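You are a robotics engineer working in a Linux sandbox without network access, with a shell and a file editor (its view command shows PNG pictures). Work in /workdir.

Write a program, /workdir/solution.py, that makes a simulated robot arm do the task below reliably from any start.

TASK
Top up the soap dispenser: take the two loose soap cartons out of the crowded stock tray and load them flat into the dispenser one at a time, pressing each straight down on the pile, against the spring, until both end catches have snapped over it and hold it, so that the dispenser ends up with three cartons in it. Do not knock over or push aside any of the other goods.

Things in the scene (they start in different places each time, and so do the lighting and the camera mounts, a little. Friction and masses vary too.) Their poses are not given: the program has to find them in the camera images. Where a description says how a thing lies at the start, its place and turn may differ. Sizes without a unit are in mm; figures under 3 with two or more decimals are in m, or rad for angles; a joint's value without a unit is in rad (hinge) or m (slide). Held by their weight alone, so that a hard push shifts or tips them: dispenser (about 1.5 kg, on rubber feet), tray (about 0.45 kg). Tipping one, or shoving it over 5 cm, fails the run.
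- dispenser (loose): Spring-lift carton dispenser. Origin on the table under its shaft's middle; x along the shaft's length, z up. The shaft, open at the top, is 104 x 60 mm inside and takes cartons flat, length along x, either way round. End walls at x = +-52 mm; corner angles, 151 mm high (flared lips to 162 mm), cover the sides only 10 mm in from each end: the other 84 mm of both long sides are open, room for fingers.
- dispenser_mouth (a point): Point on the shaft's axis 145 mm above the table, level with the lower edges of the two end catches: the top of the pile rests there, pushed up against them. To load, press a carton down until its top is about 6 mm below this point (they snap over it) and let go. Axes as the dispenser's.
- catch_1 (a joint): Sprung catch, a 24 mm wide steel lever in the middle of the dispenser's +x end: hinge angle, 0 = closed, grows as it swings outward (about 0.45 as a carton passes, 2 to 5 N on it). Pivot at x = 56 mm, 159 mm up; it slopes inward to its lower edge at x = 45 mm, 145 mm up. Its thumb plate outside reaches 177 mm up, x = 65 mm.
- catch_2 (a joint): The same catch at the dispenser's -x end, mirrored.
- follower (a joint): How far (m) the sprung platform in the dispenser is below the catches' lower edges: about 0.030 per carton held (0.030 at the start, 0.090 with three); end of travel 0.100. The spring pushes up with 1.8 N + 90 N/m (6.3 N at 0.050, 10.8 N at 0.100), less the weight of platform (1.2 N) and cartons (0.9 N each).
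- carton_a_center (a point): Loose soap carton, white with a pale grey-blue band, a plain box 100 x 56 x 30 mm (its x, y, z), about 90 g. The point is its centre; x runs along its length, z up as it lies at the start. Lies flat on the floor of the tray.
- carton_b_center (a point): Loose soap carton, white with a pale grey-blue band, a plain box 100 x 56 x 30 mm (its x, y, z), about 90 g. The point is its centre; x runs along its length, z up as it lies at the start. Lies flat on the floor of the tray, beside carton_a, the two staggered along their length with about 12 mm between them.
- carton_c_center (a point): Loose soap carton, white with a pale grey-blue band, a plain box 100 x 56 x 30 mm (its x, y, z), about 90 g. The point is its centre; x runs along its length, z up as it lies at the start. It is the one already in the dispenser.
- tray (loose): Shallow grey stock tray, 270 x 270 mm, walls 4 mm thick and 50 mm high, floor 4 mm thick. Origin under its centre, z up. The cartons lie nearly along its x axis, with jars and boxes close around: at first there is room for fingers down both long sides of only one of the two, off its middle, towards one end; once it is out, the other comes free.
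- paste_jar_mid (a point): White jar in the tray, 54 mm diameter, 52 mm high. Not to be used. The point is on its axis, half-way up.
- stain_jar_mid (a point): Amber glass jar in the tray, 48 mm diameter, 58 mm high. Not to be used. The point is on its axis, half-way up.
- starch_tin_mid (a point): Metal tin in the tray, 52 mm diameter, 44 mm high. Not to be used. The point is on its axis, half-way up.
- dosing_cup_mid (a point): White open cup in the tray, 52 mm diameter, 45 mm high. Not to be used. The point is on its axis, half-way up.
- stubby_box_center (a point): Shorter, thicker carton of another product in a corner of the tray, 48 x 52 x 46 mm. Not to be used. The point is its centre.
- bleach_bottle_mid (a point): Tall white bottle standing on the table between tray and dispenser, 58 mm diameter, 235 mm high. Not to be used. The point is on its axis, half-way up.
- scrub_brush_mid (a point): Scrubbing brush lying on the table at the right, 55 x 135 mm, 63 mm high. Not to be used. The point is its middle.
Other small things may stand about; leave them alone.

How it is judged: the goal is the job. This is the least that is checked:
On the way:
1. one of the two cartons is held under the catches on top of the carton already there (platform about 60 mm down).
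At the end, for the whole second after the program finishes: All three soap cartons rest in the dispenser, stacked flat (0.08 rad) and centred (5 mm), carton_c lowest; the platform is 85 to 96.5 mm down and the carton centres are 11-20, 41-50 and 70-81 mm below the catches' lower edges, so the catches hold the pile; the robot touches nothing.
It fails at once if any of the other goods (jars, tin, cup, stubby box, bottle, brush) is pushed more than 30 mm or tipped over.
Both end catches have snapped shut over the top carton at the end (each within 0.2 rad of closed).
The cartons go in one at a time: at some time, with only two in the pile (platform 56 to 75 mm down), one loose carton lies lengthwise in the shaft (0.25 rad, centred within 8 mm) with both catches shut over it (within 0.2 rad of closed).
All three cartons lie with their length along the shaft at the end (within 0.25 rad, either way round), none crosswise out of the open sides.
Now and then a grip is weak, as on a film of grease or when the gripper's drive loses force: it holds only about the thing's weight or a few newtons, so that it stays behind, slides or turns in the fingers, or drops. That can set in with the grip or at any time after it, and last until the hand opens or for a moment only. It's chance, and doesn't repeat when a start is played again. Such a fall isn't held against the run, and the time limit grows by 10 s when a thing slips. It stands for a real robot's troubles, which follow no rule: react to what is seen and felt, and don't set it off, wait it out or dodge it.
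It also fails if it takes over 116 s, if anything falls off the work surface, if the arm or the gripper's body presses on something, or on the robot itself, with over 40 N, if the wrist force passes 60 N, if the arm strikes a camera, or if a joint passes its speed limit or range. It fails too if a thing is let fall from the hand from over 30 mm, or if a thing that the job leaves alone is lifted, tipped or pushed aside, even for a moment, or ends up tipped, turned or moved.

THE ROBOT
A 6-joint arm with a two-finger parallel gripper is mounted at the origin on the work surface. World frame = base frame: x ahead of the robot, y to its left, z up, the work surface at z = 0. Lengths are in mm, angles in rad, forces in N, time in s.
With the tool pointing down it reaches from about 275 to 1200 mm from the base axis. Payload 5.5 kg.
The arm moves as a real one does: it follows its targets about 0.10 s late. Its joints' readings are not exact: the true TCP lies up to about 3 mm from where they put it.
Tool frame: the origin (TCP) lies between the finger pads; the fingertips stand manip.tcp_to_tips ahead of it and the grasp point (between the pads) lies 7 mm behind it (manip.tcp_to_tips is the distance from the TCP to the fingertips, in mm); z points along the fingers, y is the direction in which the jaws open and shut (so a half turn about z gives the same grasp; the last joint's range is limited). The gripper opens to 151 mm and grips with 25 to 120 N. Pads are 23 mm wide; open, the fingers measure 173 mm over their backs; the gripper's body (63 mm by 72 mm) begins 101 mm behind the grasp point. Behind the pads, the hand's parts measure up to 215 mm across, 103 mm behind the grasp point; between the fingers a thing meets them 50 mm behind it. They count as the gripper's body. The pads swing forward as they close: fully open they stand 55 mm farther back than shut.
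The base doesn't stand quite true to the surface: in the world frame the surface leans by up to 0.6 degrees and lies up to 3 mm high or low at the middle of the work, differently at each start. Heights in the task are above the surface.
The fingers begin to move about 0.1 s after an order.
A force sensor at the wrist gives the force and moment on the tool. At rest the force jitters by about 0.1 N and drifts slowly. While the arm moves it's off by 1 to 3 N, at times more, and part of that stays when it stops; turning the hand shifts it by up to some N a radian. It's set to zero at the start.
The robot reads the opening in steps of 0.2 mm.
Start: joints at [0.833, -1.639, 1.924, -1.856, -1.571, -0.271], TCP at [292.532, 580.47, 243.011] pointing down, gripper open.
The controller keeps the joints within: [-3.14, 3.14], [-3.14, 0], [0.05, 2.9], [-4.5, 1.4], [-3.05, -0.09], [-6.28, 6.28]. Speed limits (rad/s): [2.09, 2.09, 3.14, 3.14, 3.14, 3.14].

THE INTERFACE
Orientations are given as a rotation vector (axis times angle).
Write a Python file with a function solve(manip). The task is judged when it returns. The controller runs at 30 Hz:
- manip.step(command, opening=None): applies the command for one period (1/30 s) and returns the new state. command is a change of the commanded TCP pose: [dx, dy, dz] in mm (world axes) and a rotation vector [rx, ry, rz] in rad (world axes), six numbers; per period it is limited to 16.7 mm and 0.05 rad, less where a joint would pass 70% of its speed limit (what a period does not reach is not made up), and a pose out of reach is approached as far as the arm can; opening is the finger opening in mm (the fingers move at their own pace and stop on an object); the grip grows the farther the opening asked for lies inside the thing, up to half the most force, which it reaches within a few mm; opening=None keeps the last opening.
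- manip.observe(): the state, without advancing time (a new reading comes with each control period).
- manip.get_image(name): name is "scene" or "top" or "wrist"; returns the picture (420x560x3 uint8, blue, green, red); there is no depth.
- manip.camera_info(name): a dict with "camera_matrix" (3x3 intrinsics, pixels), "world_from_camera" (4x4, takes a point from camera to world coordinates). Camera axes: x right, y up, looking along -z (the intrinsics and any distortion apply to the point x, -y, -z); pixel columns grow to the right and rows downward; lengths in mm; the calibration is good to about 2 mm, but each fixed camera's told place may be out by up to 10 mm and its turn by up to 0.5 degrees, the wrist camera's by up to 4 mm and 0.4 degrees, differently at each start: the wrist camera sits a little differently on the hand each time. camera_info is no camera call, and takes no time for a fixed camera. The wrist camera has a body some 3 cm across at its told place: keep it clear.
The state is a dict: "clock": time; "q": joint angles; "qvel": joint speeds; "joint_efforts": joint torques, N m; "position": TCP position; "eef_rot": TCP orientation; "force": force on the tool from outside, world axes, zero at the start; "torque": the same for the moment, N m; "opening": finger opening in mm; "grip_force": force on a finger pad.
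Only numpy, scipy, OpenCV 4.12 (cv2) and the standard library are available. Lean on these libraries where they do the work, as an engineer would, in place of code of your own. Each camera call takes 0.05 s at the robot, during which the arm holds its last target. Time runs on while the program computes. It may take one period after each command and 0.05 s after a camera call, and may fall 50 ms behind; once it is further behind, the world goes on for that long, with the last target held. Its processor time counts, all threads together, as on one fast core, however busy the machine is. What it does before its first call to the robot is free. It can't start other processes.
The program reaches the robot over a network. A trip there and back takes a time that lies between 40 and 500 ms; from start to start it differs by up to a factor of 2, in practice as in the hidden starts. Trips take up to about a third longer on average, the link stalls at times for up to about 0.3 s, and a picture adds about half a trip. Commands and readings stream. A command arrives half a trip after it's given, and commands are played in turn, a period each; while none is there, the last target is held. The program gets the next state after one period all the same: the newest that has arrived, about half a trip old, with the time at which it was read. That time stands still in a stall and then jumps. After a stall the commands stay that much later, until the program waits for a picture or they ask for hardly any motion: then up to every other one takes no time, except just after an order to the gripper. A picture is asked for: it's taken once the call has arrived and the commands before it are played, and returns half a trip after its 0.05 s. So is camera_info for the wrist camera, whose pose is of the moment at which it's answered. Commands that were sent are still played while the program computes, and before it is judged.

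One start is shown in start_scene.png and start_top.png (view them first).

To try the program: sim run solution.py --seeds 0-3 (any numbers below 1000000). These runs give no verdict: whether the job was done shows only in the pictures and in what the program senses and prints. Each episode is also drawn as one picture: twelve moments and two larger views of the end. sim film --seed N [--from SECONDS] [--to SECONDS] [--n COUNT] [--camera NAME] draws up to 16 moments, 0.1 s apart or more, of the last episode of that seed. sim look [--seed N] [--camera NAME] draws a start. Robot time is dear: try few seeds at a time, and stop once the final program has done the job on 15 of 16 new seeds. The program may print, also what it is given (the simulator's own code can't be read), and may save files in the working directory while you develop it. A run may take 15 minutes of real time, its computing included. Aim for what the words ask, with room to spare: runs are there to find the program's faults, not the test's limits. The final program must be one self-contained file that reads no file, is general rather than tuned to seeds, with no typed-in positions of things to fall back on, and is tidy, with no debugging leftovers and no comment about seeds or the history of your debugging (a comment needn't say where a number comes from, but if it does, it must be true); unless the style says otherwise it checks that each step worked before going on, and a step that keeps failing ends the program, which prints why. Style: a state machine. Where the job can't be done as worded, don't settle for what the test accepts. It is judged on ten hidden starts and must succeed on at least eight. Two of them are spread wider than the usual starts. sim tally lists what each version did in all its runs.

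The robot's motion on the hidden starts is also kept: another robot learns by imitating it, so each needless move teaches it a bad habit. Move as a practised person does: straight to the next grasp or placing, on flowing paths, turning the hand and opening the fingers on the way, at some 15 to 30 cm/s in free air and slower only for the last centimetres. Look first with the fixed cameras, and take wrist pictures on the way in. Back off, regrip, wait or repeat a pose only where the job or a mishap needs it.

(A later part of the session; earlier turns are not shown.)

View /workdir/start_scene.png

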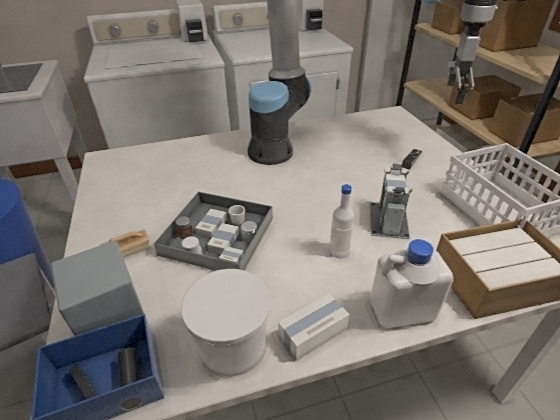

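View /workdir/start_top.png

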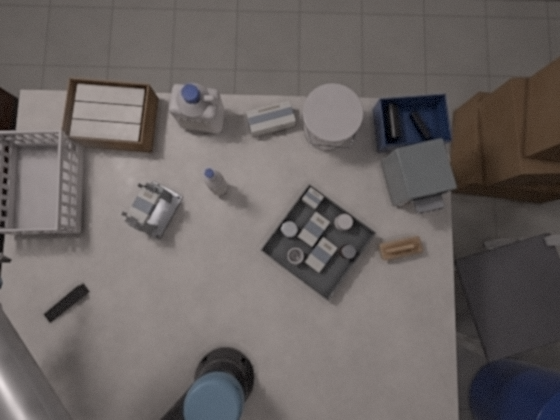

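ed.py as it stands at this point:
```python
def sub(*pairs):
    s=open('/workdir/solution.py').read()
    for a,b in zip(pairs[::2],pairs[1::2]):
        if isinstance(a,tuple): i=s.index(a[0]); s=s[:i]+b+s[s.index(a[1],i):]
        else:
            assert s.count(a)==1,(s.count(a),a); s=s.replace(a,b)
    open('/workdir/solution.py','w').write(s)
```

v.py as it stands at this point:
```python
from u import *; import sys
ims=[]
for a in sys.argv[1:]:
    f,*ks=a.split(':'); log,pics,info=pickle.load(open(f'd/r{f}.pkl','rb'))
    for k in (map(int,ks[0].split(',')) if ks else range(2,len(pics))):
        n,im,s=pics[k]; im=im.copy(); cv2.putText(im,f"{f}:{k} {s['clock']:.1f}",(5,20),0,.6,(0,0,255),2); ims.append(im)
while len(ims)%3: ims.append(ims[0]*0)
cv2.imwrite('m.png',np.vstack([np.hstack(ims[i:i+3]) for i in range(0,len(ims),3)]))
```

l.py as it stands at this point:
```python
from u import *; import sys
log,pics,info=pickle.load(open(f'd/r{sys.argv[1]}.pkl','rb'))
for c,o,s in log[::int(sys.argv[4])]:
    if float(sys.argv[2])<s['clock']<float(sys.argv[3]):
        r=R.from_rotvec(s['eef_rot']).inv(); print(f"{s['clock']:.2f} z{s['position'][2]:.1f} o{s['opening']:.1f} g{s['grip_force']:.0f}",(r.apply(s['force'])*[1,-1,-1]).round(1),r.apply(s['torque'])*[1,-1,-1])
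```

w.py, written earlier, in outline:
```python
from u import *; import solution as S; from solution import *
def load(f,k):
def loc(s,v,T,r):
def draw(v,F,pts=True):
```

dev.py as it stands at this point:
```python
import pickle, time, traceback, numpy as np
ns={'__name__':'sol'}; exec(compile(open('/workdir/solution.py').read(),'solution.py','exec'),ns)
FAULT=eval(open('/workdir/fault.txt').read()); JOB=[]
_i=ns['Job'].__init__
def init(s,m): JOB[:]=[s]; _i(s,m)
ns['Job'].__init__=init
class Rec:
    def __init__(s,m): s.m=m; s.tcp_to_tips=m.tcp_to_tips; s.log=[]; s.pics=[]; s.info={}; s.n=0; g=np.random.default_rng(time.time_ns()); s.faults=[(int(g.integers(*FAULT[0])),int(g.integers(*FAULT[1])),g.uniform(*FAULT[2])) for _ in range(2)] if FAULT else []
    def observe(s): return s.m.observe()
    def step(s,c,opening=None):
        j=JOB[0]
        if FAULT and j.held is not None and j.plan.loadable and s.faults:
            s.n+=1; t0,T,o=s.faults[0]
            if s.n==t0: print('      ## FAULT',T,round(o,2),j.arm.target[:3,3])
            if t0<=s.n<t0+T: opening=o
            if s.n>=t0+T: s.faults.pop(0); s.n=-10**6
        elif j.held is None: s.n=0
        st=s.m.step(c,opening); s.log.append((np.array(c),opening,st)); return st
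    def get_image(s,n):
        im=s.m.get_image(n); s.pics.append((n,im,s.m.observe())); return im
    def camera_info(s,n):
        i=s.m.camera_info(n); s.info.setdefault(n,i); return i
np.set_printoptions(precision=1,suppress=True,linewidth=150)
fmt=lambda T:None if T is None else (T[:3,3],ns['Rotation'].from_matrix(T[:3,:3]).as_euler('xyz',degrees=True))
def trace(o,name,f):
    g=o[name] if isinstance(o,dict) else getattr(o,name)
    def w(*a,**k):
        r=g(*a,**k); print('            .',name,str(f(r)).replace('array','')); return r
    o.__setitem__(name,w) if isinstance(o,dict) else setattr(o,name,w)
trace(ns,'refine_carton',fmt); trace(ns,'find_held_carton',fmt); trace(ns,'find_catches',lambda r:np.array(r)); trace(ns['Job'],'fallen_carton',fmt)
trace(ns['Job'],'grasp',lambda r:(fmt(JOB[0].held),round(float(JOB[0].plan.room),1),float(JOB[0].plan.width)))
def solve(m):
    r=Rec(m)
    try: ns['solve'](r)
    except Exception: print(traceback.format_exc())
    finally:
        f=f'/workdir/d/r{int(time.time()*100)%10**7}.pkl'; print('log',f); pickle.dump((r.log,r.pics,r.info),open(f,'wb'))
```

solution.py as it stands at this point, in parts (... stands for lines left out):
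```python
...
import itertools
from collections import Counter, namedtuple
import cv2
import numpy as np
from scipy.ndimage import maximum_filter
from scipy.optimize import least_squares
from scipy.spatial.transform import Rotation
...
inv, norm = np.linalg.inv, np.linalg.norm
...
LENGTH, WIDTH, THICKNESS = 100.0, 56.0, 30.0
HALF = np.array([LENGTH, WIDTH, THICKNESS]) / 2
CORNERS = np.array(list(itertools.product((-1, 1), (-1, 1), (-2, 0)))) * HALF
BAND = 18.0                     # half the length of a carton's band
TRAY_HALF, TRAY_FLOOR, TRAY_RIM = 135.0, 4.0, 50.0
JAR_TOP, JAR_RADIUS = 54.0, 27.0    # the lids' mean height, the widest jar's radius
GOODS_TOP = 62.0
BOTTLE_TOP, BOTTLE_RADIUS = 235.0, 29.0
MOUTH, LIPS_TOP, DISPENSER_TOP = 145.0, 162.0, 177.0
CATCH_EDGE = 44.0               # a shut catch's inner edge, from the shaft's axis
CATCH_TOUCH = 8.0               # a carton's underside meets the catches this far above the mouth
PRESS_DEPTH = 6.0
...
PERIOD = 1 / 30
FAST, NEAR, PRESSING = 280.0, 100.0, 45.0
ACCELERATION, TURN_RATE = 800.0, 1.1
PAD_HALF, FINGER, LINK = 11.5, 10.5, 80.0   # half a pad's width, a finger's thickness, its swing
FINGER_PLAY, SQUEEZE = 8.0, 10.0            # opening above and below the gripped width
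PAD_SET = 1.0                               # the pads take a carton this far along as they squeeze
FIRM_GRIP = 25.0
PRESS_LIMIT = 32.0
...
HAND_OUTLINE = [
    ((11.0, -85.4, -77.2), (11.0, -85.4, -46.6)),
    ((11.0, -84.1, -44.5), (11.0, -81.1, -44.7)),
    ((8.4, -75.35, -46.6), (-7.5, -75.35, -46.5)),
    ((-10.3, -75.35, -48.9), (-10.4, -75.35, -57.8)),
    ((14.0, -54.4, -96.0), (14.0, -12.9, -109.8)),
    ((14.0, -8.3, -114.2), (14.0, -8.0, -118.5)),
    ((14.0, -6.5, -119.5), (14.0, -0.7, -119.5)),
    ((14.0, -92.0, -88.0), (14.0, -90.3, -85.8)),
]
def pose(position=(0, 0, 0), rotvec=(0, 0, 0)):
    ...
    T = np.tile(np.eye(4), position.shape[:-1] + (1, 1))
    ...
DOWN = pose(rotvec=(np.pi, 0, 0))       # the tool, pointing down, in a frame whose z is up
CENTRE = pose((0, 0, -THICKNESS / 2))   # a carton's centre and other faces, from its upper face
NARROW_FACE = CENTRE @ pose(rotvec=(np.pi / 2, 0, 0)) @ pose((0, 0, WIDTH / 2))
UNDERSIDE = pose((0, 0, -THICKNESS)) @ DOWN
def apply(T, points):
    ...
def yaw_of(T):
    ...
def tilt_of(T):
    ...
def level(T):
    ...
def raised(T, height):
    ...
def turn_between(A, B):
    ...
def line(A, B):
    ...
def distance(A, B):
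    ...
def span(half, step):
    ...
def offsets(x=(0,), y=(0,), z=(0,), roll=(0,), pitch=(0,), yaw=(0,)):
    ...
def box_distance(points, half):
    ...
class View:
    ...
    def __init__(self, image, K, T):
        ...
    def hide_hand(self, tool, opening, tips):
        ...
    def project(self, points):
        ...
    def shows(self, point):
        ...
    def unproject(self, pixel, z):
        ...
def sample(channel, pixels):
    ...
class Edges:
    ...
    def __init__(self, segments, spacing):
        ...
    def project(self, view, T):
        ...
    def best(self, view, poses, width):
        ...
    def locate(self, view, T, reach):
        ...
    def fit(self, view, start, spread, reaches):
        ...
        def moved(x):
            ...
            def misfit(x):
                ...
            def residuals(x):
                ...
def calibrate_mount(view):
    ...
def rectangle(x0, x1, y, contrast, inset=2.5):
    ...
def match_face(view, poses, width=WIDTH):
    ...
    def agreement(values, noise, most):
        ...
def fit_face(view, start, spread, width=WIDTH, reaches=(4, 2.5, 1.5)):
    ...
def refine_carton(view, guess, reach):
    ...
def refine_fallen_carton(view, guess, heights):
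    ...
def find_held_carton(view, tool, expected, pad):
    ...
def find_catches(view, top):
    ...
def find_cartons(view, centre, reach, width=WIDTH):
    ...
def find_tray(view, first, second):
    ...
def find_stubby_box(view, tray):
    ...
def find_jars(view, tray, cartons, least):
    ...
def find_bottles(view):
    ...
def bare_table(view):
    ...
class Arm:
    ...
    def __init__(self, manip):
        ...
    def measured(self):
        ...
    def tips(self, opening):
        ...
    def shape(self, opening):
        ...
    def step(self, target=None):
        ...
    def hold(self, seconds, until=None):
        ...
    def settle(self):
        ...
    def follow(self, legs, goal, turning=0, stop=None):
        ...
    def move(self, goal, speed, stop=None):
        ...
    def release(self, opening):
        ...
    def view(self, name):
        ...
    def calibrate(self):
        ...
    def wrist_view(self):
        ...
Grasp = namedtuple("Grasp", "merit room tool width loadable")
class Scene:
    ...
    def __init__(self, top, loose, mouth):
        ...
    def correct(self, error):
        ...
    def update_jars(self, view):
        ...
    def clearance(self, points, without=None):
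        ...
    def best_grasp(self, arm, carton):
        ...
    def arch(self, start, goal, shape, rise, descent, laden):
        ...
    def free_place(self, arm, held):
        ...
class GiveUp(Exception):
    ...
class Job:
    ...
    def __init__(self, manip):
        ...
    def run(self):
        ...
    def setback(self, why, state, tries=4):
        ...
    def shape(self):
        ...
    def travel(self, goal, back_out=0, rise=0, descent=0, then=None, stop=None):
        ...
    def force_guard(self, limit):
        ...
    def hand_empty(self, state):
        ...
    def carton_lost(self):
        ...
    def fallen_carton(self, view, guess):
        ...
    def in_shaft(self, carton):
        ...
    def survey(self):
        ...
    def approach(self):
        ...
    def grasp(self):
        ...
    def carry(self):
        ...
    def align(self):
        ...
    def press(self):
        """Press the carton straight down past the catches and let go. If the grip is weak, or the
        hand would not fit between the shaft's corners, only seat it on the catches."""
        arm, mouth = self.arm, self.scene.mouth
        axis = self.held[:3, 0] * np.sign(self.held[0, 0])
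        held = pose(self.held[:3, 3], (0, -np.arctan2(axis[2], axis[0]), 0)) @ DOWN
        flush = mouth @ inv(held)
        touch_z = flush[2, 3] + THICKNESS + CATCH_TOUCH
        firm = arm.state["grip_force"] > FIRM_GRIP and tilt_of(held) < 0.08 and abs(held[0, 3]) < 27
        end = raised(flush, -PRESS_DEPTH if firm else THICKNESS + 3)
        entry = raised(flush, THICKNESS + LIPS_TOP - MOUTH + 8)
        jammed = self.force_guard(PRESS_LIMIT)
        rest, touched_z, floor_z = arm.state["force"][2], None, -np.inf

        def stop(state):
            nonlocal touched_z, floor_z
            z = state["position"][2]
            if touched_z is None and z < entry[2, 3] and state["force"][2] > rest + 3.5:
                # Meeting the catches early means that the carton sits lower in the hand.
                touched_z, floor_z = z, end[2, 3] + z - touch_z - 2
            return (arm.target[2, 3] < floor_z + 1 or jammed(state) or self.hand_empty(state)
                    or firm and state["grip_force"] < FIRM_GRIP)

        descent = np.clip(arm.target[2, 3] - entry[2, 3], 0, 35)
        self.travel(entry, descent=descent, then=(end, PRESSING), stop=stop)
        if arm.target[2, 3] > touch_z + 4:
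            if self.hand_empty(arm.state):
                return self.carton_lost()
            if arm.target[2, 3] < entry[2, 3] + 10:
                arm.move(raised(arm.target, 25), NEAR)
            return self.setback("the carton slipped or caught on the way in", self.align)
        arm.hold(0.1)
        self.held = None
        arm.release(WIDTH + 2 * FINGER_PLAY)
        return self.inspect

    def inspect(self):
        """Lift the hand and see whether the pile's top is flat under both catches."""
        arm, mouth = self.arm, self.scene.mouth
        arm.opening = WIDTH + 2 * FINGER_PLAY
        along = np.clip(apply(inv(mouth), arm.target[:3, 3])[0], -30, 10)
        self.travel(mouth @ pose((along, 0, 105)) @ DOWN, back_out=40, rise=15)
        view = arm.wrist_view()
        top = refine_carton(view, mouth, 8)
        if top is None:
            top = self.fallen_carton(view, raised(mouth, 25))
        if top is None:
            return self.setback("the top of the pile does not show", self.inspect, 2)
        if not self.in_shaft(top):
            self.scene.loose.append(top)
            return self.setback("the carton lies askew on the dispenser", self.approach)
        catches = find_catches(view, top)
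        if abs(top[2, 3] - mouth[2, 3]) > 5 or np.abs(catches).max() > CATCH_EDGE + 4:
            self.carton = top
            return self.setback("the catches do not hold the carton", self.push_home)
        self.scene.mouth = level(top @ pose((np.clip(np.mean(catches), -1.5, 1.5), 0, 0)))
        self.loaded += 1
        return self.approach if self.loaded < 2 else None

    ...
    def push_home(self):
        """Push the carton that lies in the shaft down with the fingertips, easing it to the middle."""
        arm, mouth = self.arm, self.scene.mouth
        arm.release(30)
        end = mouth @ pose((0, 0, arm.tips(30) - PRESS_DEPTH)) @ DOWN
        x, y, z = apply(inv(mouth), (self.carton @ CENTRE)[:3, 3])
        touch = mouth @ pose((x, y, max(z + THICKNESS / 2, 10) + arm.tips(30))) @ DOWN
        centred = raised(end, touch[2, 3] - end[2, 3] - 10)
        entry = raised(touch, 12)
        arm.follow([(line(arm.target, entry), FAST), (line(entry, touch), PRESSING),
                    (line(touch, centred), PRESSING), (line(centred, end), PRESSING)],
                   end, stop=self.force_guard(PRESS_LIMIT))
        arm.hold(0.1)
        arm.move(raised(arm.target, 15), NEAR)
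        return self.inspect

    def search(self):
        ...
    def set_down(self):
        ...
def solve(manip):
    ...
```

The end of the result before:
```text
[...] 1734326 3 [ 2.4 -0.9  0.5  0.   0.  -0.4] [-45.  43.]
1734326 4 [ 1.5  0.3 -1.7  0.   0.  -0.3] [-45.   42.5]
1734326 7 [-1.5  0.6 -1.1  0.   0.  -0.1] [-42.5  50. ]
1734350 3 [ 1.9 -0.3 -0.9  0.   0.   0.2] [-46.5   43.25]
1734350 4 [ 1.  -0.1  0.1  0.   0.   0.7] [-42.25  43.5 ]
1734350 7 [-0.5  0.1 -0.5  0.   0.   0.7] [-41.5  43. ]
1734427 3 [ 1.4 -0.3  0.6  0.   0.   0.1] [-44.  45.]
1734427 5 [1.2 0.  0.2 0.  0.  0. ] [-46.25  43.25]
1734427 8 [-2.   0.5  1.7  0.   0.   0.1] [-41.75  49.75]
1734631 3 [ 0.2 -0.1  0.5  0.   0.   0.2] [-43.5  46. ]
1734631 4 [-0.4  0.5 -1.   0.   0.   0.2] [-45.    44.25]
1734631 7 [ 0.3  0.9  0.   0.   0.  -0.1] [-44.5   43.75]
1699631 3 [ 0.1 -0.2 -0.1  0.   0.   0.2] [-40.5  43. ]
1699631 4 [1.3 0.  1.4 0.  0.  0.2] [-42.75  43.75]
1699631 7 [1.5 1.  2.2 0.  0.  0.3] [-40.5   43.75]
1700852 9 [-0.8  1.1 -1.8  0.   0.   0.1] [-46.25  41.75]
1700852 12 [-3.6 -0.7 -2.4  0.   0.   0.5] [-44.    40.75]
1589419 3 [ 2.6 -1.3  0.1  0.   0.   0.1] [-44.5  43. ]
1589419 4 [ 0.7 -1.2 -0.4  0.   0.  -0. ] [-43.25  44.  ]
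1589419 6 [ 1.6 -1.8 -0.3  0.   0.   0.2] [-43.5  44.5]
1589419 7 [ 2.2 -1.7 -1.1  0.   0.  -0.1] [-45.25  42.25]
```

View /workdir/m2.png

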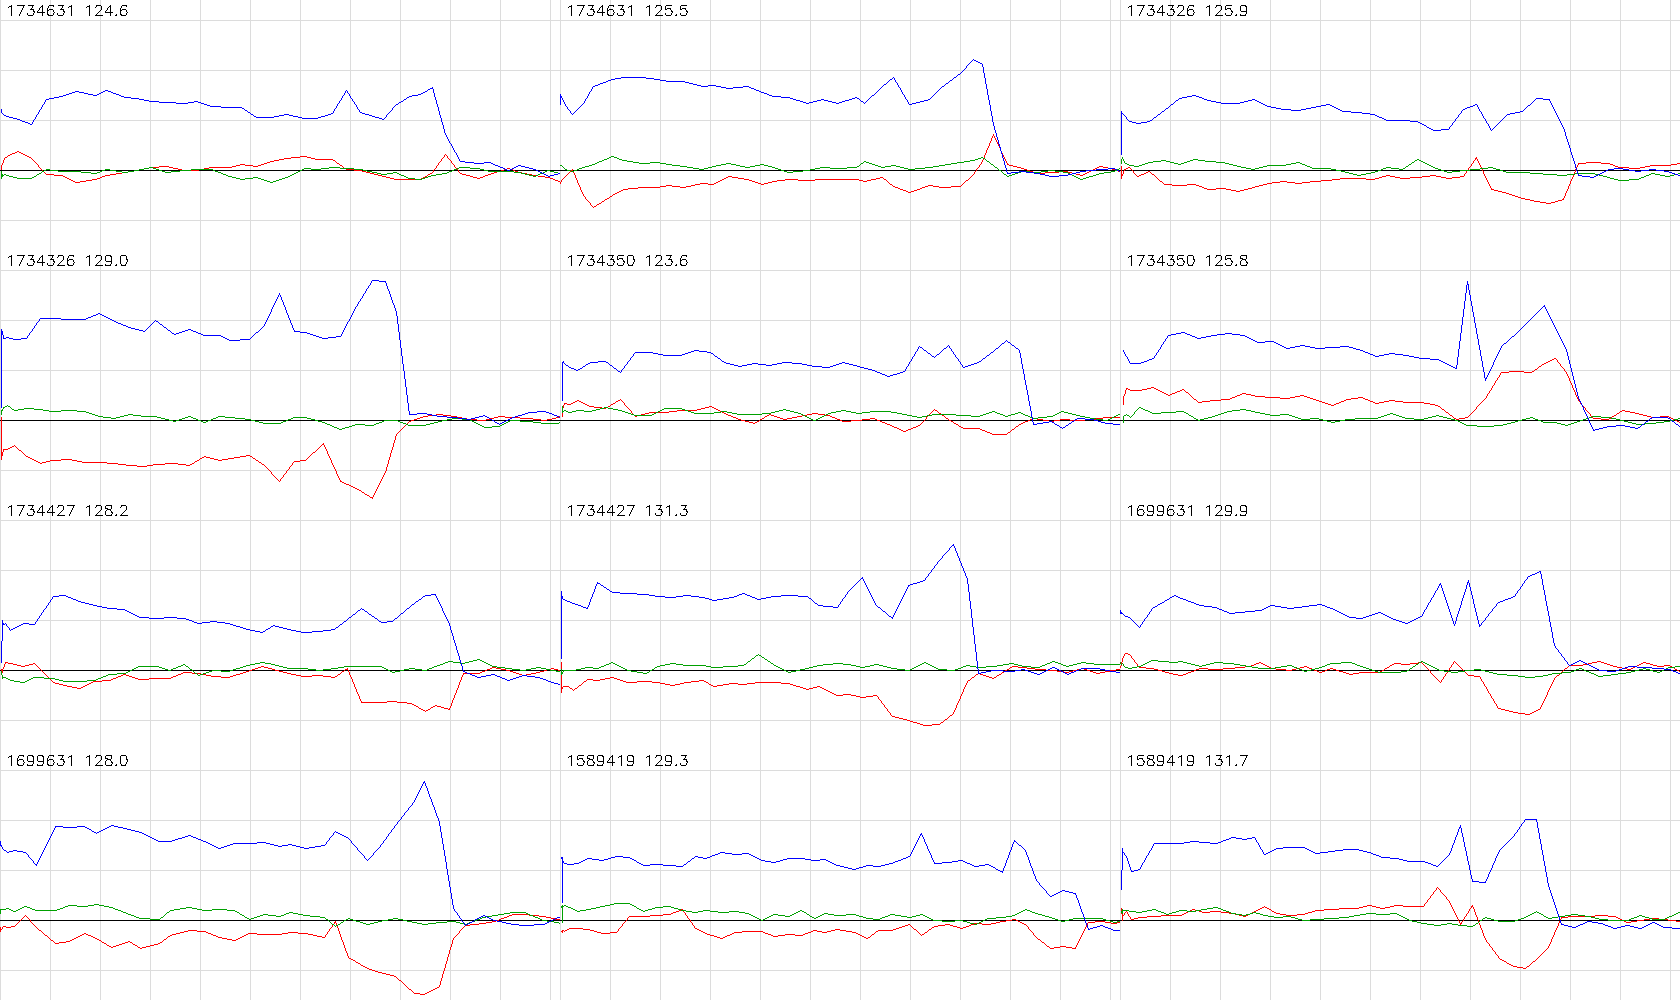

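```bash
cd /workdir; python3 - <<'E'
from ed import sub
sub(('        end = raised(flush, -PRESS_DEPTH if firm','        arm.hold(0.1)\n        self.held = None'),'''        end = raised(flush, -PRESS_DEPTH if firm else THICKNESS + 3)
        entry = raised(flush, THICKNESS + LIPS_TOP - MOUTH + 6)
        jammed = self.force_guard(PRESS_LIMIT)
        rest, early, upset = arm.state["force"][2], None, False

        def bottom():
            """The end of the stroke, corrected by how early the catches were felt."""
            return end if early is None else raised(end, max(-4, early - np.clip(early / 2, -1.5, 1.5)))

        def stop(state):
            nonlocal early, upset
            z, load = state["position"][2], state["force"][2] - rest
            if load < 2:
                early = None
            elif early is None and z < entry[2, 3] and load > 3.5:
                early = z - touch_z
            upset = jammed(state) or self.hand_empty(state) or firm and state["grip_force"] < FIRM_GRIP
            return upset or arm.target[2, 3] < bottom()[2, 3] + 2

        descent = np.clip(arm.target[2, 3] - entry[2, 3], 0, 35)
        self.travel(entry, descent=descent, then=(raised(end, -5), PRESSING), stop=stop)
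        if not upset:
            arm.move(bottom(), PRESSING)
        elif self.hand_empty(arm.state):
            return self.carton_lost()
        elif arm.target[2, 3] > touch_z + 4:
            if arm.target[2, 3] < entry[2, 3] + 10:
                arm.move(raised(arm.target, 25), NEAR)
            return self.setback("the carton slipped or caught on the way in", self.align)
        if upset or not firm:
            arm.settle()
            if self.hand_empty(arm.state):
                return self.carton_lost()
''',
"        self.scene.mouth = level(top @ pose((np.clip(np.mean(catches), -1.5, 1.5), 0, 0)))\n",
'''        # Shadows can pass for a catch's edge, so the catches count only half in placing the shaft.
        off_centre = catches.mean() / 2 if abs(np.ptp(catches) - 2 * CATCH_EDGE) < 1.5 else 0
        self.scene.mouth = level(top @ pose((off_centre, 0, 0)))
''',
"        arm.move(raised(arm.target, 15), NEAR)\n","",
"        arm.opening = WIDTH + 2 * FINGER_PLAY\n        along = np.clip(apply(inv(mouth), arm.target[:3, 3])[0], -30, 10)",
"        # Fingers that are not wide open must stand back, out of the camera's way.\n        along = np.clip(apply(inv(mouth), arm.target[:3, 3])[0], -30, 10 if arm.opening > WIDTH else -30)")
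s=open('dev.py').read().replace("    o.__setitem__","    w.__name__=name\n    o.__setitem__"); open('dev.py','w').write(s)
E
echo "((20,110),(4,14),(55.8,56.3))" > fault.txt; sim run dev.py --seeds 4-7
```

```text
seed 4: ran (35.62 s, 8.21 s of it while the program computed)
  peaks (forces smoothed over 0.04 s; joint_speed as a share of its limit): {'wrist_N': 15.98, 'joint_speed': 0.32}
  printed:
      0.0 s  survey
      0.0 s  approach
                . refine_carton (([574.7, 165.6,  38.4]), ([  0. ,   0. , -13.2]))
                . refine_carton (([508.5, 114.2,  41.2]), ([  0. ,   0. , -15.5]))
      4.5 s  grasp
                . grasp ((([-18. ,   0. , -16.1]), ([-180.,    0.,    0.])), 8.3, 56.0)
      6.3 s  carry
      8.1 s  align
                . refine_carton (([ 572.9, -195.1,  148.8]), ([  0. ,   0. , -28.4]))
                . find_held_carton (([-18.9,  -0.2,  -9. ]), ([-179.9,    7.4,   -0.2]))
      8.7 s  press
          ## FAULT 11 56.22 [ 580.  -111.7  270.4]
             the carton dropped
      9.9 s  search
                . fallen_carton (([ 572.8, -194.5,  149.1]), ([ -2.2,   1.6, -28.6]))
                . fallen_carton None
                . fallen_carton None
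                . fallen_carton None
                . fallen_carton None
                . fallen_carton (([ 573.2, -194.7,  148. ]), ([ -3.2,   0.7, -29.1]))
                . fallen_carton None
                . fallen_carton None
                . fallen_carton None
                . fallen_carton None
                . fallen_carton (([ 572.8, -195.5,  148.4]), ([ -0.6,   0.6, -28.6]))
                . fallen_carton None
                . fallen_carton None
                . fallen_carton (([601.8, -54.3,  32.7]), ([-2.1,  2.7, -3.7]))
     18.7 s  approach
                . refine_carton (([508.3, 114.2,  38.9]), ([  0. ,   0. , -15.5]))
     22.9 s  grasp
                . grasp ((([  2. ,   0. , -16.1]), ([-180.,    0.,    0.])), 11.1, 56.0)
     24.6 s  carry
          ## FAULT 9 55.86 [528.9   7.1 174.7]
     26.6 s  align
                . find_held_carton (([  2. ,   0. , -16.1]), ([-180.,    0.,    0.]))
     27.2 s  press
     29.3 s  inspect
                . refine_carton (([ 573. , -194.5,  148.9]), ([  0. ,   0. , -28.3]))
                . find_catches [-45.5  42.8]
     30.7 s  approach
                . refine_carton (([602.3, -55.3,  33.8]), ([ 0. ,  0. , -3.8]))
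             there is no room for the fingers
     32.6 s  approach
                . refine_carton (([602.1, -55.1,  33.5]), ([ 0. ,  0. , -3.8]))
             there is no room for the fingers
     33.4 s  approach
                . refine_carton (([601.9, -55.1,  32.8]), ([ 0. ,  0. , -3.8]))
    Stopped: there is no room for the fingers.
    log /workdir/d/r1775737.pkl
seed 5: ran (53.8 s, 5.81 s of it while the program computed)
  peaks (forces smoothed over 0.04 s; joint_speed as a share of its limit): {'wrist_N': 27.4, 'joint_speed': 0.41}
  printed:
      0.0 s  survey
      0.0 s  approach
                . refine_carton (([603.1, -86.4,  36.5]), ([ 0. ,  0. , 11.9]))
                . refine_carton (([ 565.5, -164.3,   31. ]), ([ 0. ,  0. , 11.6]))
      6.2 s  grasp
                . grasp ((([-17. ,  -0. , -16.1]), ([-180.,    0.,    0.])), 8.3, 56.0)
      8.1 s  carry
          ## FAULT 7 56.12 [540.2 189.7 270.6]
     10.7 s  align
                . refine_carton (([547.7, 314.9, 150.5]), ([  0. ,   0. , -14.7]))
             the carton dropped
     11.5 s  search
                . fallen_carton (([547. , 314.8, 149.4]), ([ 18.3,  -8.7, -15.9]))
                . fallen_carton None
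                . fallen_carton None
                . fallen_carton None
                . fallen_carton (([482.3, 247.7,  38.4]), ([  4.4,   0.8, -36.4]))
     13.2 s  approach
                . refine_carton (([ 566.2, -163.3,   34.7]), ([ 0. ,  0. , 11.5]))
     18.5 s  grasp
                . grasp ((([  2. ,   0. , -16.1]), ([-180.,    0.,    0.])), 8.8, 56.0)
     20.7 s  carry
          ## FAULT 6 55.97 [590.5 -37.6 157.1]
     23.3 s  align
                . find_held_carton (([  2. ,   0. , -16.1]), ([-180.,    0.,    0.]))
     24.0 s  press
     26.2 s  inspect
                . refine_carton (([547.5, 315.2, 149. ]), ([  0. ,   0. , -14.6]))
                . find_catches [-44.8  42.5]
     27.8 s  approach
                . refine_carton None
                . fallen_carton (([483. , 246.7,  37.3]), ([  2.6,   3.3, -36.1]))
     30.1 s  grasp
                . grasp ((([  2. ,   0. , -28.6]), ([-180.,    0.,   90.])), 9.9, 100.0)
     32.5 s  carry
     32.5 s  set_down
     39.0 s  search
                . fallen_carton None
                . fallen_carton None
                . fallen_carton (([372.2, 195.9,  33.5]), ([  2.5,  -1.4, -34.1]))
     41.0 s  approach
                . refine_carton (([373.6, 195.5,  34. ]), ([  0. ,   0. , -34.1]))
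     44.4 s  grasp
                . grasp ((([  2. ,   0. , -16.1]), ([180.,   0.,   0.])), 9.1, 56.0)
     46.2 s  carry
     47.8 s  align
                . find_held_carton (([  2. ,   0. , -16.1]), ([180.,   0.,   0.]))
     48.6 s  press
     50.7 s  inspect
                . refine_carton (([547.5, 315.7, 151.2]), ([  0. ,   0. , -14.4]))
                . find_catches [-43.2  43.5]
    Both cartons are loaded and held by the catches.
    log /workdir/d/r1777266.pkl
seed 6: ran (44.61 s, 14.03 s of it while the program computed)
  peaks (forces smoothed over 0.04 s; joint_speed as a share of its limit): {'wrist_N': 15.86, 'joint_speed': 0.32}
  printed:
      0.0 s  survey
      0.0 s  approach
                . refine_carton (([578.8, 280.1,  40.1]), ([  0.,   0., -22.]))
                . refine_carton (([511.6, 235. ,  40. ]), ([  0. ,   0. , -22.3]))
      4.2 s  grasp
                . grasp ((([-25. ,   0. , -16.1]), ([-180.,    0.,    0.])), 8.8, 56.0)
      6.0 s  carry
             the carton stayed behind
      6.7 s  approach
                . refine_carton (([578.8, 280.3,  39. ]), ([  0. ,   0. , -21.8]))
                . refine_carton (([512. , 235.2,  40. ]), ([  0. ,   0. , -22.2]))
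      8.0 s  grasp
                . grasp ((([-25. ,   0. , -16.1]), ([-180.,    0.,    0.])), 8.6, 56.0)
      9.8 s  carry
          ## FAULT 8 56.12 [485.  -79.2 223.4]
             the carton dropped
     12.5 s  search
                . fallen_carton None
                . fallen_carton None
                . fallen_carton None
                . fallen_carton None
                . fallen_carton (([ 489.8, -144.1,   34.1]), ([ 8.3,  2.3, 28.2]))
     13.9 s  approach
                . refine_carton (([512.4, 235.2,  40.4]), ([  0. ,   0. , -22.2]))
     18.6 s  grasp
                . grasp ((([  2. ,   0. , -16.1]), ([-180.,    0.,    0.])), 10.9, 56.0)
     20.7 s  carry
     23.1 s  align
          ## FAULT 10 56.16 [ 530.6 -206.2  251.1]
                . refine_carton (([ 551.7, -294.6,  149.6]), ([ 0. ,  0. , -8.4]))
                . find_held_carton (([  2. ,   0. , -16.1]), ([-180.,    0.,    0.]))
     23.7 s  press
             the carton dropped
     24.6 s  search
                . fallen_carton (([ 551.5, -294. ,  148.7]), ([ 0.1,  2. , -8.6]))
                . fallen_carton None
                . fallen_carton None
                . fallen_carton None
                . fallen_carton None
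                . fallen_carton None
                . fallen_carton None
                . fallen_carton None
                . fallen_carton None
                . fallen_carton None
                . fallen_carton (([ 551.6, -294.4,  149. ]), ([-0.6, -0.5, -8.3]))
                . fallen_carton None
                . fallen_carton None
                . fallen_carton None
                . fallen_carton None
                . fallen_carton (([ 552. , -294.2,  150.4]), ([-1.2,  0.8, -8.4]))
                . fallen_carton None
                . fallen_carton None
                . fallen_carton None
                . fallen_carton None
                . fallen_carton (([ 551.7, -294.2,  149.8]), ([-1.1, -0. , -8.3]))
                . fallen_carton None
                . fallen_carton None
                . fallen_carton None
    Stopped: the lost carton is nowhere to be seen.
    log /workdir/d/r1777467.pkl
seed 7: ran (29.84 s, 0.84 s of it while the program computed)
  peaks (forces smoothed over 0.04 s; joint_speed as a share of its limit): {'wrist_N': 15.32, 'joint_speed': 0.42}
  printed:
      0.0 s  survey
      0.0 s  approach
                . refine_carton (([498.6, -96.9,  38.7]), ([ 0. ,  0. , 28.4]))
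                . refine_carton (([ 486.3, -181.1,   37.4]), ([ 0. ,  0. , 31.8]))
      5.0 s  grasp
                . grasp ((([-18. ,   0. , -16.1]), ([-180.,    0.,    0.])), 8.7, 56.0)
      6.8 s  carry
          ## FAULT 5 55.96 [364.3 272.6 249.4]
      9.0 s  align
                . refine_carton (([424.6, 343.3, 151.7]), ([  0. ,   0. , -19.2]))
                . find_held_carton (([-18. ,   0. , -16.1]), ([-180.,    0.,    0.]))
      9.5 s  press
     12.1 s  inspect
                . refine_carton (([423.8, 343.3, 152.8]), ([  0. ,   0. , -18.8]))
                . find_catches [-43.2  43. ]
     13.5 s  approach
                . refine_carton (([ 486.7, -181.6,   37. ]), ([ 0. ,  0. , 31.8]))
     16.5 s  grasp
                . grasp ((([  2. ,   0. , -16.1]), ([180.,   0.,   0.])), 8.9, 56.0)
     18.2 s  carry
     20.9 s  align
                . find_held_carton (([  2. ,   0. , -16.1]), ([180.,   0.,   0.]))
     21.4 s  press
          ## FAULT 9 55.84 [421.9 344.  180.4]
     24.0 s  inspect
                . refine_carton (([423.3, 343.2, 179.9]), ([  0. ,   0. , -18.7]))
                . find_catches [-50.5  51.2]
             the catches do not hold the carton
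     25.2 s  push_home
     27.0 s  inspect
                . refine_carton (([423.9, 343.4, 150. ]), ([  0. ,   0. , -18.9]))
                . find_catches [-43.8  42.8]
    Both cartons are loaded and held by the catches.
    log /workdir/d/r1774814.pkl
seed 4 drawn, picture: /workdir/pics/film_32_4.png
seed 5 drawn, picture: /workdir/pics/film_32_5.png
seed 6 drawn, picture: /workdir/pics/film_32_6.png
seed 7 drawn, picture: /workdir/pics/film_32_7.png
4 run
```

```bash
cd /workdir; python3 v.py 1775737:3,4,5,6,10 1777266:4,8 1777467:4,7,8,9,11; python3 l.py 1775737 6 9 1 | awk '{print $1,$2,$3,$4}' | awk '$4!=p{print} {p=$4}';python3 l.py 1777467 5.7 7 1 | awk '{print $1,$2,$3,$4}' | awk '$4!=p{print} {p=$4}'
```

View /workdir/m.png

```text
6.03 z30.6 o64.1 g0
6.28 z21.3 o56.4 g2
6.32 z21.7 o53.8 g63
7.46 z151.0 o55.0 g33
7.49 z156.3 o55.5 g16
7.52 z160.1 o55.7 g12
7.55 z165.1 o53.8 g55
7.59 z171.1 o53.6 g65
5.72 z28.8 o64.1 g0
5.95 z23.5 o53.8 g63
6.17 z23.3 o54.3 g49
6.22 z23.2 o55.7 g11
6.25 z23.1 o55.9 g5
6.28 z23.1 o55.9 g4
6.38 z26.0 o55.9 g3
6.48 z36.1 o55.9 g2
6.55 z47.2 o53.1 g0
```

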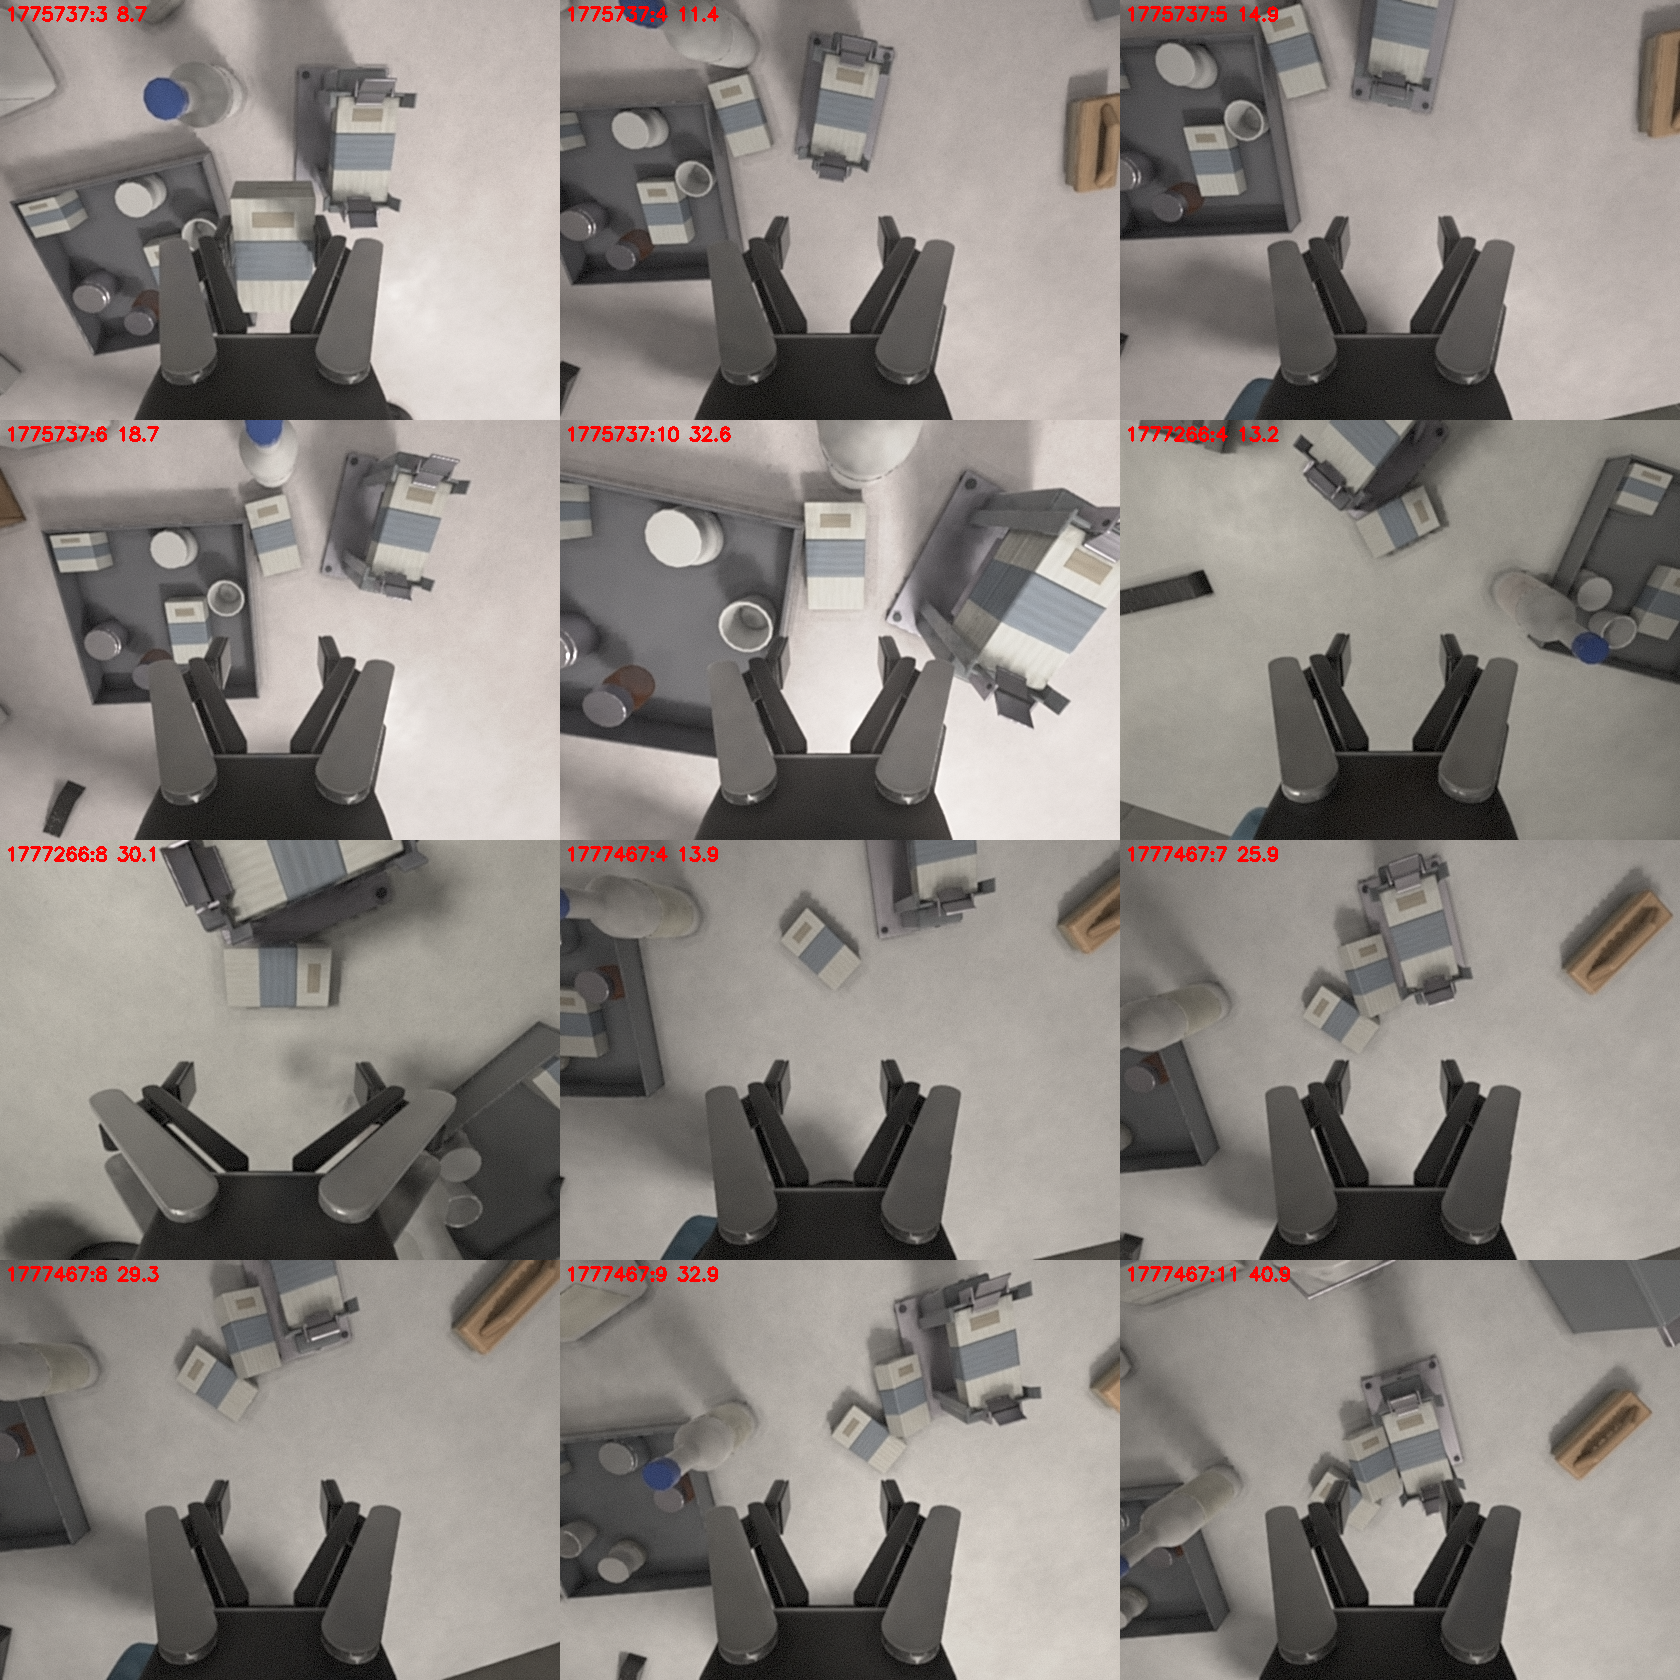

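```bash
cd /workdir; cat > t7.py <<'E'
from w import *; import time
out=[]
for f,ks,c in((1775737,(4,6),(602,-55)),(1777266,(4,10),(482,247)),(1777467,(4,),(490,-144)),(1777467,(7,8,9),(530,-206))):
  for k in ks:
    v,T=load(f,k); cen=(*apply(T,(70,0,0))[:2],53); t=time.process_time()
    G=sorted(find_cartons(v,cen,230)+find_cartons(v,cen,230,THICKNESS),key=lambda g:-g[0]); print(f,k,round(time.process_time()-t,2)); im=v.im.copy()
    for s,g in G[:8]:
        r=refine_fallen_carton(v,g,np.array([38,63,88])); print('   ',round(s,2),fmt(g),len(r),[fmt(x) for x in r[:2]])
        cv2.polylines(im,[np.int32(v.project(apply(g,CORNERS[[1,3,7,5]])))],True,(0,0,255))
        if r: cv2.polylines(im,[np.int32(v.project(apply(r[0],CORNERS[[1,3,7,5]])).round())],True,(0,255,0))
    out.append(im)
sheet(out)
E
python3 t7.py
```

View /workdir/m.png

```text
1775737 4 0.13
    3.74 [ 378.1 -201.1   53.     0.     0.   -96.9] 0 []
    3.73 [429.6 -47.7  53.    0.    0.   62. ] 0 []
    3.5 [ 378.1 -206.8   53.     0.     0.   -70.3] 0 []
    3.29 [425.4 -45.1  53.    0.    0.   56. ] 0 []
    2.17 [ 301.  -191.5   53.     0.     0.    49.1] 0 []
    1.69 [ 308.8 -197.7   53.     0.     0.    49.1] 0 []
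    1.43 [389.2   2.3  53.    0.    0.   72.6] 0 []
    0.94 [602.1 -61.1  53.    0.    0.   -4.6] 23 [array([601.4, -54.2,  34.6,   0.3,  -0.1,  -3.7]), array([601.4, -54.1,  34.4,   0.2,  -0.1,  -3.7])]
1775737 6 0.14
    3.65 [409.8 -74.5  53.    0.    0.  -71.2] 0 []
    3.52 [416.1 -77.4  53.    0.    0.   83.1] 0 []
    2.18 [341.  -67.8  53.    0.    0.   49.1] 0 []
    1.67 [345.7 -71.5  53.    0.    0.   46.8] 0 []
    0.93 [513.5 108.8  53.    0.    0.  -17.4] 26 [array([520. , 136.8,  22.6, -88.8,  -2.9, -17.2]), array([508.5, 114. ,  41.7,  -0.2,  -0.9, -15.5])]
    0.93 [604.1 -55.4  53.    0.    0.   -4.6] 26 [array([601.8, -54.3,  32.7,  -2.5,   2.8,  -3.7]), array([601.8, -54.3,  32.6,  -1.6,   2.7,  -3.7])]
    0.93 [512.5 113.1  53.    0.    0.  -15.1] 23 [array([528.6, 127.9,  43.8, -85. ,  -8.7, -19.3]), array([508.6, 113.8,  42.1,  -0.4,  -1. , -15.5])]
    0.91 [602.8 -57.2  53.    0.    0.   -6. ] 26 [array([601.8, -54.3,  32.5,  -2.1,   3. ,  -3.7]), array([601.8, -54.3,  32.8,  -2.3,   2.7,  -3.7])]
1777266 4 0.1
    3.74 [357.9  93.4  53.    0.    0.  -44.6] 0 []
    3.61 [290.2 241.9  53.    0.    0.  -64.3] 0 []
    3.58 [355.7  99.3  53.    0.    0.  -56. ] 0 []
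    3.41 [284.9 243.   53.    0.    0.  109.7] 0 []
    1.81 [302.7  48.1  53.    0.    0.  -70.3] 0 []
    1.71 [318.3  51.6  53.    0.    0.  -84. ] 0 []
    0.92 [476.8 240.3  53.    0.    0.  -40.9] 26 [array([483.4, 251.8,   8.7, -86.1,   3.3, -36.4]), array([482.3, 247.7,  38.5,   4.4,   0.8, -36.4])]
    0.9 [552.9 309.4  53.    0.    0.  -12.9] 22 [array([555.3, 321.7, 127.5, -75.3, -14.6, -16.4]), array([547.1, 314.9, 148.9,  18. ,  -8. , -15.7])]
1777266 10 0.12
    3.22 [257.5 205.   53.    0.    0.   94.6] 0 []
    3.15 [324.2 306.7  53.    0.    0.   28. ] 0 []
    3.06 [190.6 277.1  53.    0.    0.   45.4] 0 []
    3.06 [198.1 267.8  53.    0.    0.   40.9] 0 []
    3.02 [272.8 338.8  53.    0.    0.   79.4] 0 []
    3.0 [220.  170.4  53.    0.    0.  -19.7] 0 []
    2.95 [318.7 306.3  53.    0.    0.   17.4] 0 []
    2.9 [261.1 341.5  53.    0.    0.   77.1] 0 []
1777467 4 0.09
    3.78 [ 291.7 -187.    53.     0.     0.   -96. ] 0 []
    3.73 [343.9 -22.1  53.    0.    0.   46.8] 0 []
    3.68 [343.7 -26.3  53.    0.    0.   64.3] 0 []
    3.67 [ 293.3 -183.6   53.     0.     0.   -96.9] 0 []
    1.74 [ 221.7 -188.1   53.     0.     0.    44.6] 0 []
    1.47 [ 223.6 -192.7   53.     0.     0.    62. ] 0 []
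    0.94 [ 491.  -145.1   53.     0.     0.    28. ] 27 [array([ 485.7, -141.1,    7.4,  -85.4,    4.8,   28.2]), array([ 485.7, -139.7,    7.4,  -82.7,    3.3,   28.2])]
    0.93 [ 493.6 -150.5   53.     0.     0.    30.3] 27 [array([ 485.8, -141.1,    7.5,  -85.5,    4.5,   28.2]), array([ 485.6, -139.6,    7.6,  -82.2,    3.4,   28.3])]
1777467 7 0.13
    3.77 [ 350.9 -256.3   53.     0.     0.    71.2] 0 []
    3.72 [ 347.6 -257.2   53.     0.     0.  -105.1] 0 []
    3.67 [ 416.7 -106.    53.     0.     0.    64.3] 0 []
    3.59 [ 423.7 -107.6   53.     0.     0.    44.6] 0 []
    1.69 [ 276.2 -250.9   53.     0.     0.    58.3] 0 []
    1.44 [ 280.9 -254.6   53.     0.     0.    44.6] 0 []
    1.42 [375.2 -46.   53.    0.    0.   70.3] 0 []
    1.42 [381.1 -47.4  53.    0.    0.   81.7] 0 []
1777467 8 0.09
    3.74 [355.1 -76.5  53.    0.    0.    6.9] 0 []
    3.62 [ 282.9 -224.2   53.     0.     0.   -58.3] 0 []
    3.59 [348.9 -73.2  53.    0.    0.   58.3] 0 []
    3.53 [ 282.3 -219.8   53.     0.     0.    70.3] 0 []
    1.71 [ 201.  -213.6   53.     0.     0.    58.3] 0 []
    1.44 [ 204.5 -218.9   53.     0.     0.    46.8] 0 []
    1.42 [297.8  -8.   53.    0.    0.   81.7] 0 []
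    1.42 [301.3 -10.8  53.    0.    0.   74.9] 0 []
1777467 9 0.15
    3.75 [ 399.8 -141.2   53.     0.     0.   -96. ] 0 []
    3.58 [ 408.9 -137.1   53.     0.     0.    72.6] 0 []
    2.97 [479.    7.9  53.    0.    0.   58.3] 0 []
    2.96 [471.5  11.3  53.    0.    0.   51.4] 0 []
    1.49 [ 328.1 -130.1   53.     0.     0.    56. ] 0 []
    1.42 [ 333.1 -136.6   53.     0.     0.    46.8] 0 []
    1.42 [439.6  69.3  53.    0.    0.   84. ] 0 []
    1.41 [433.7  70.6  53.    0.    0.   74.9] 0 []
```

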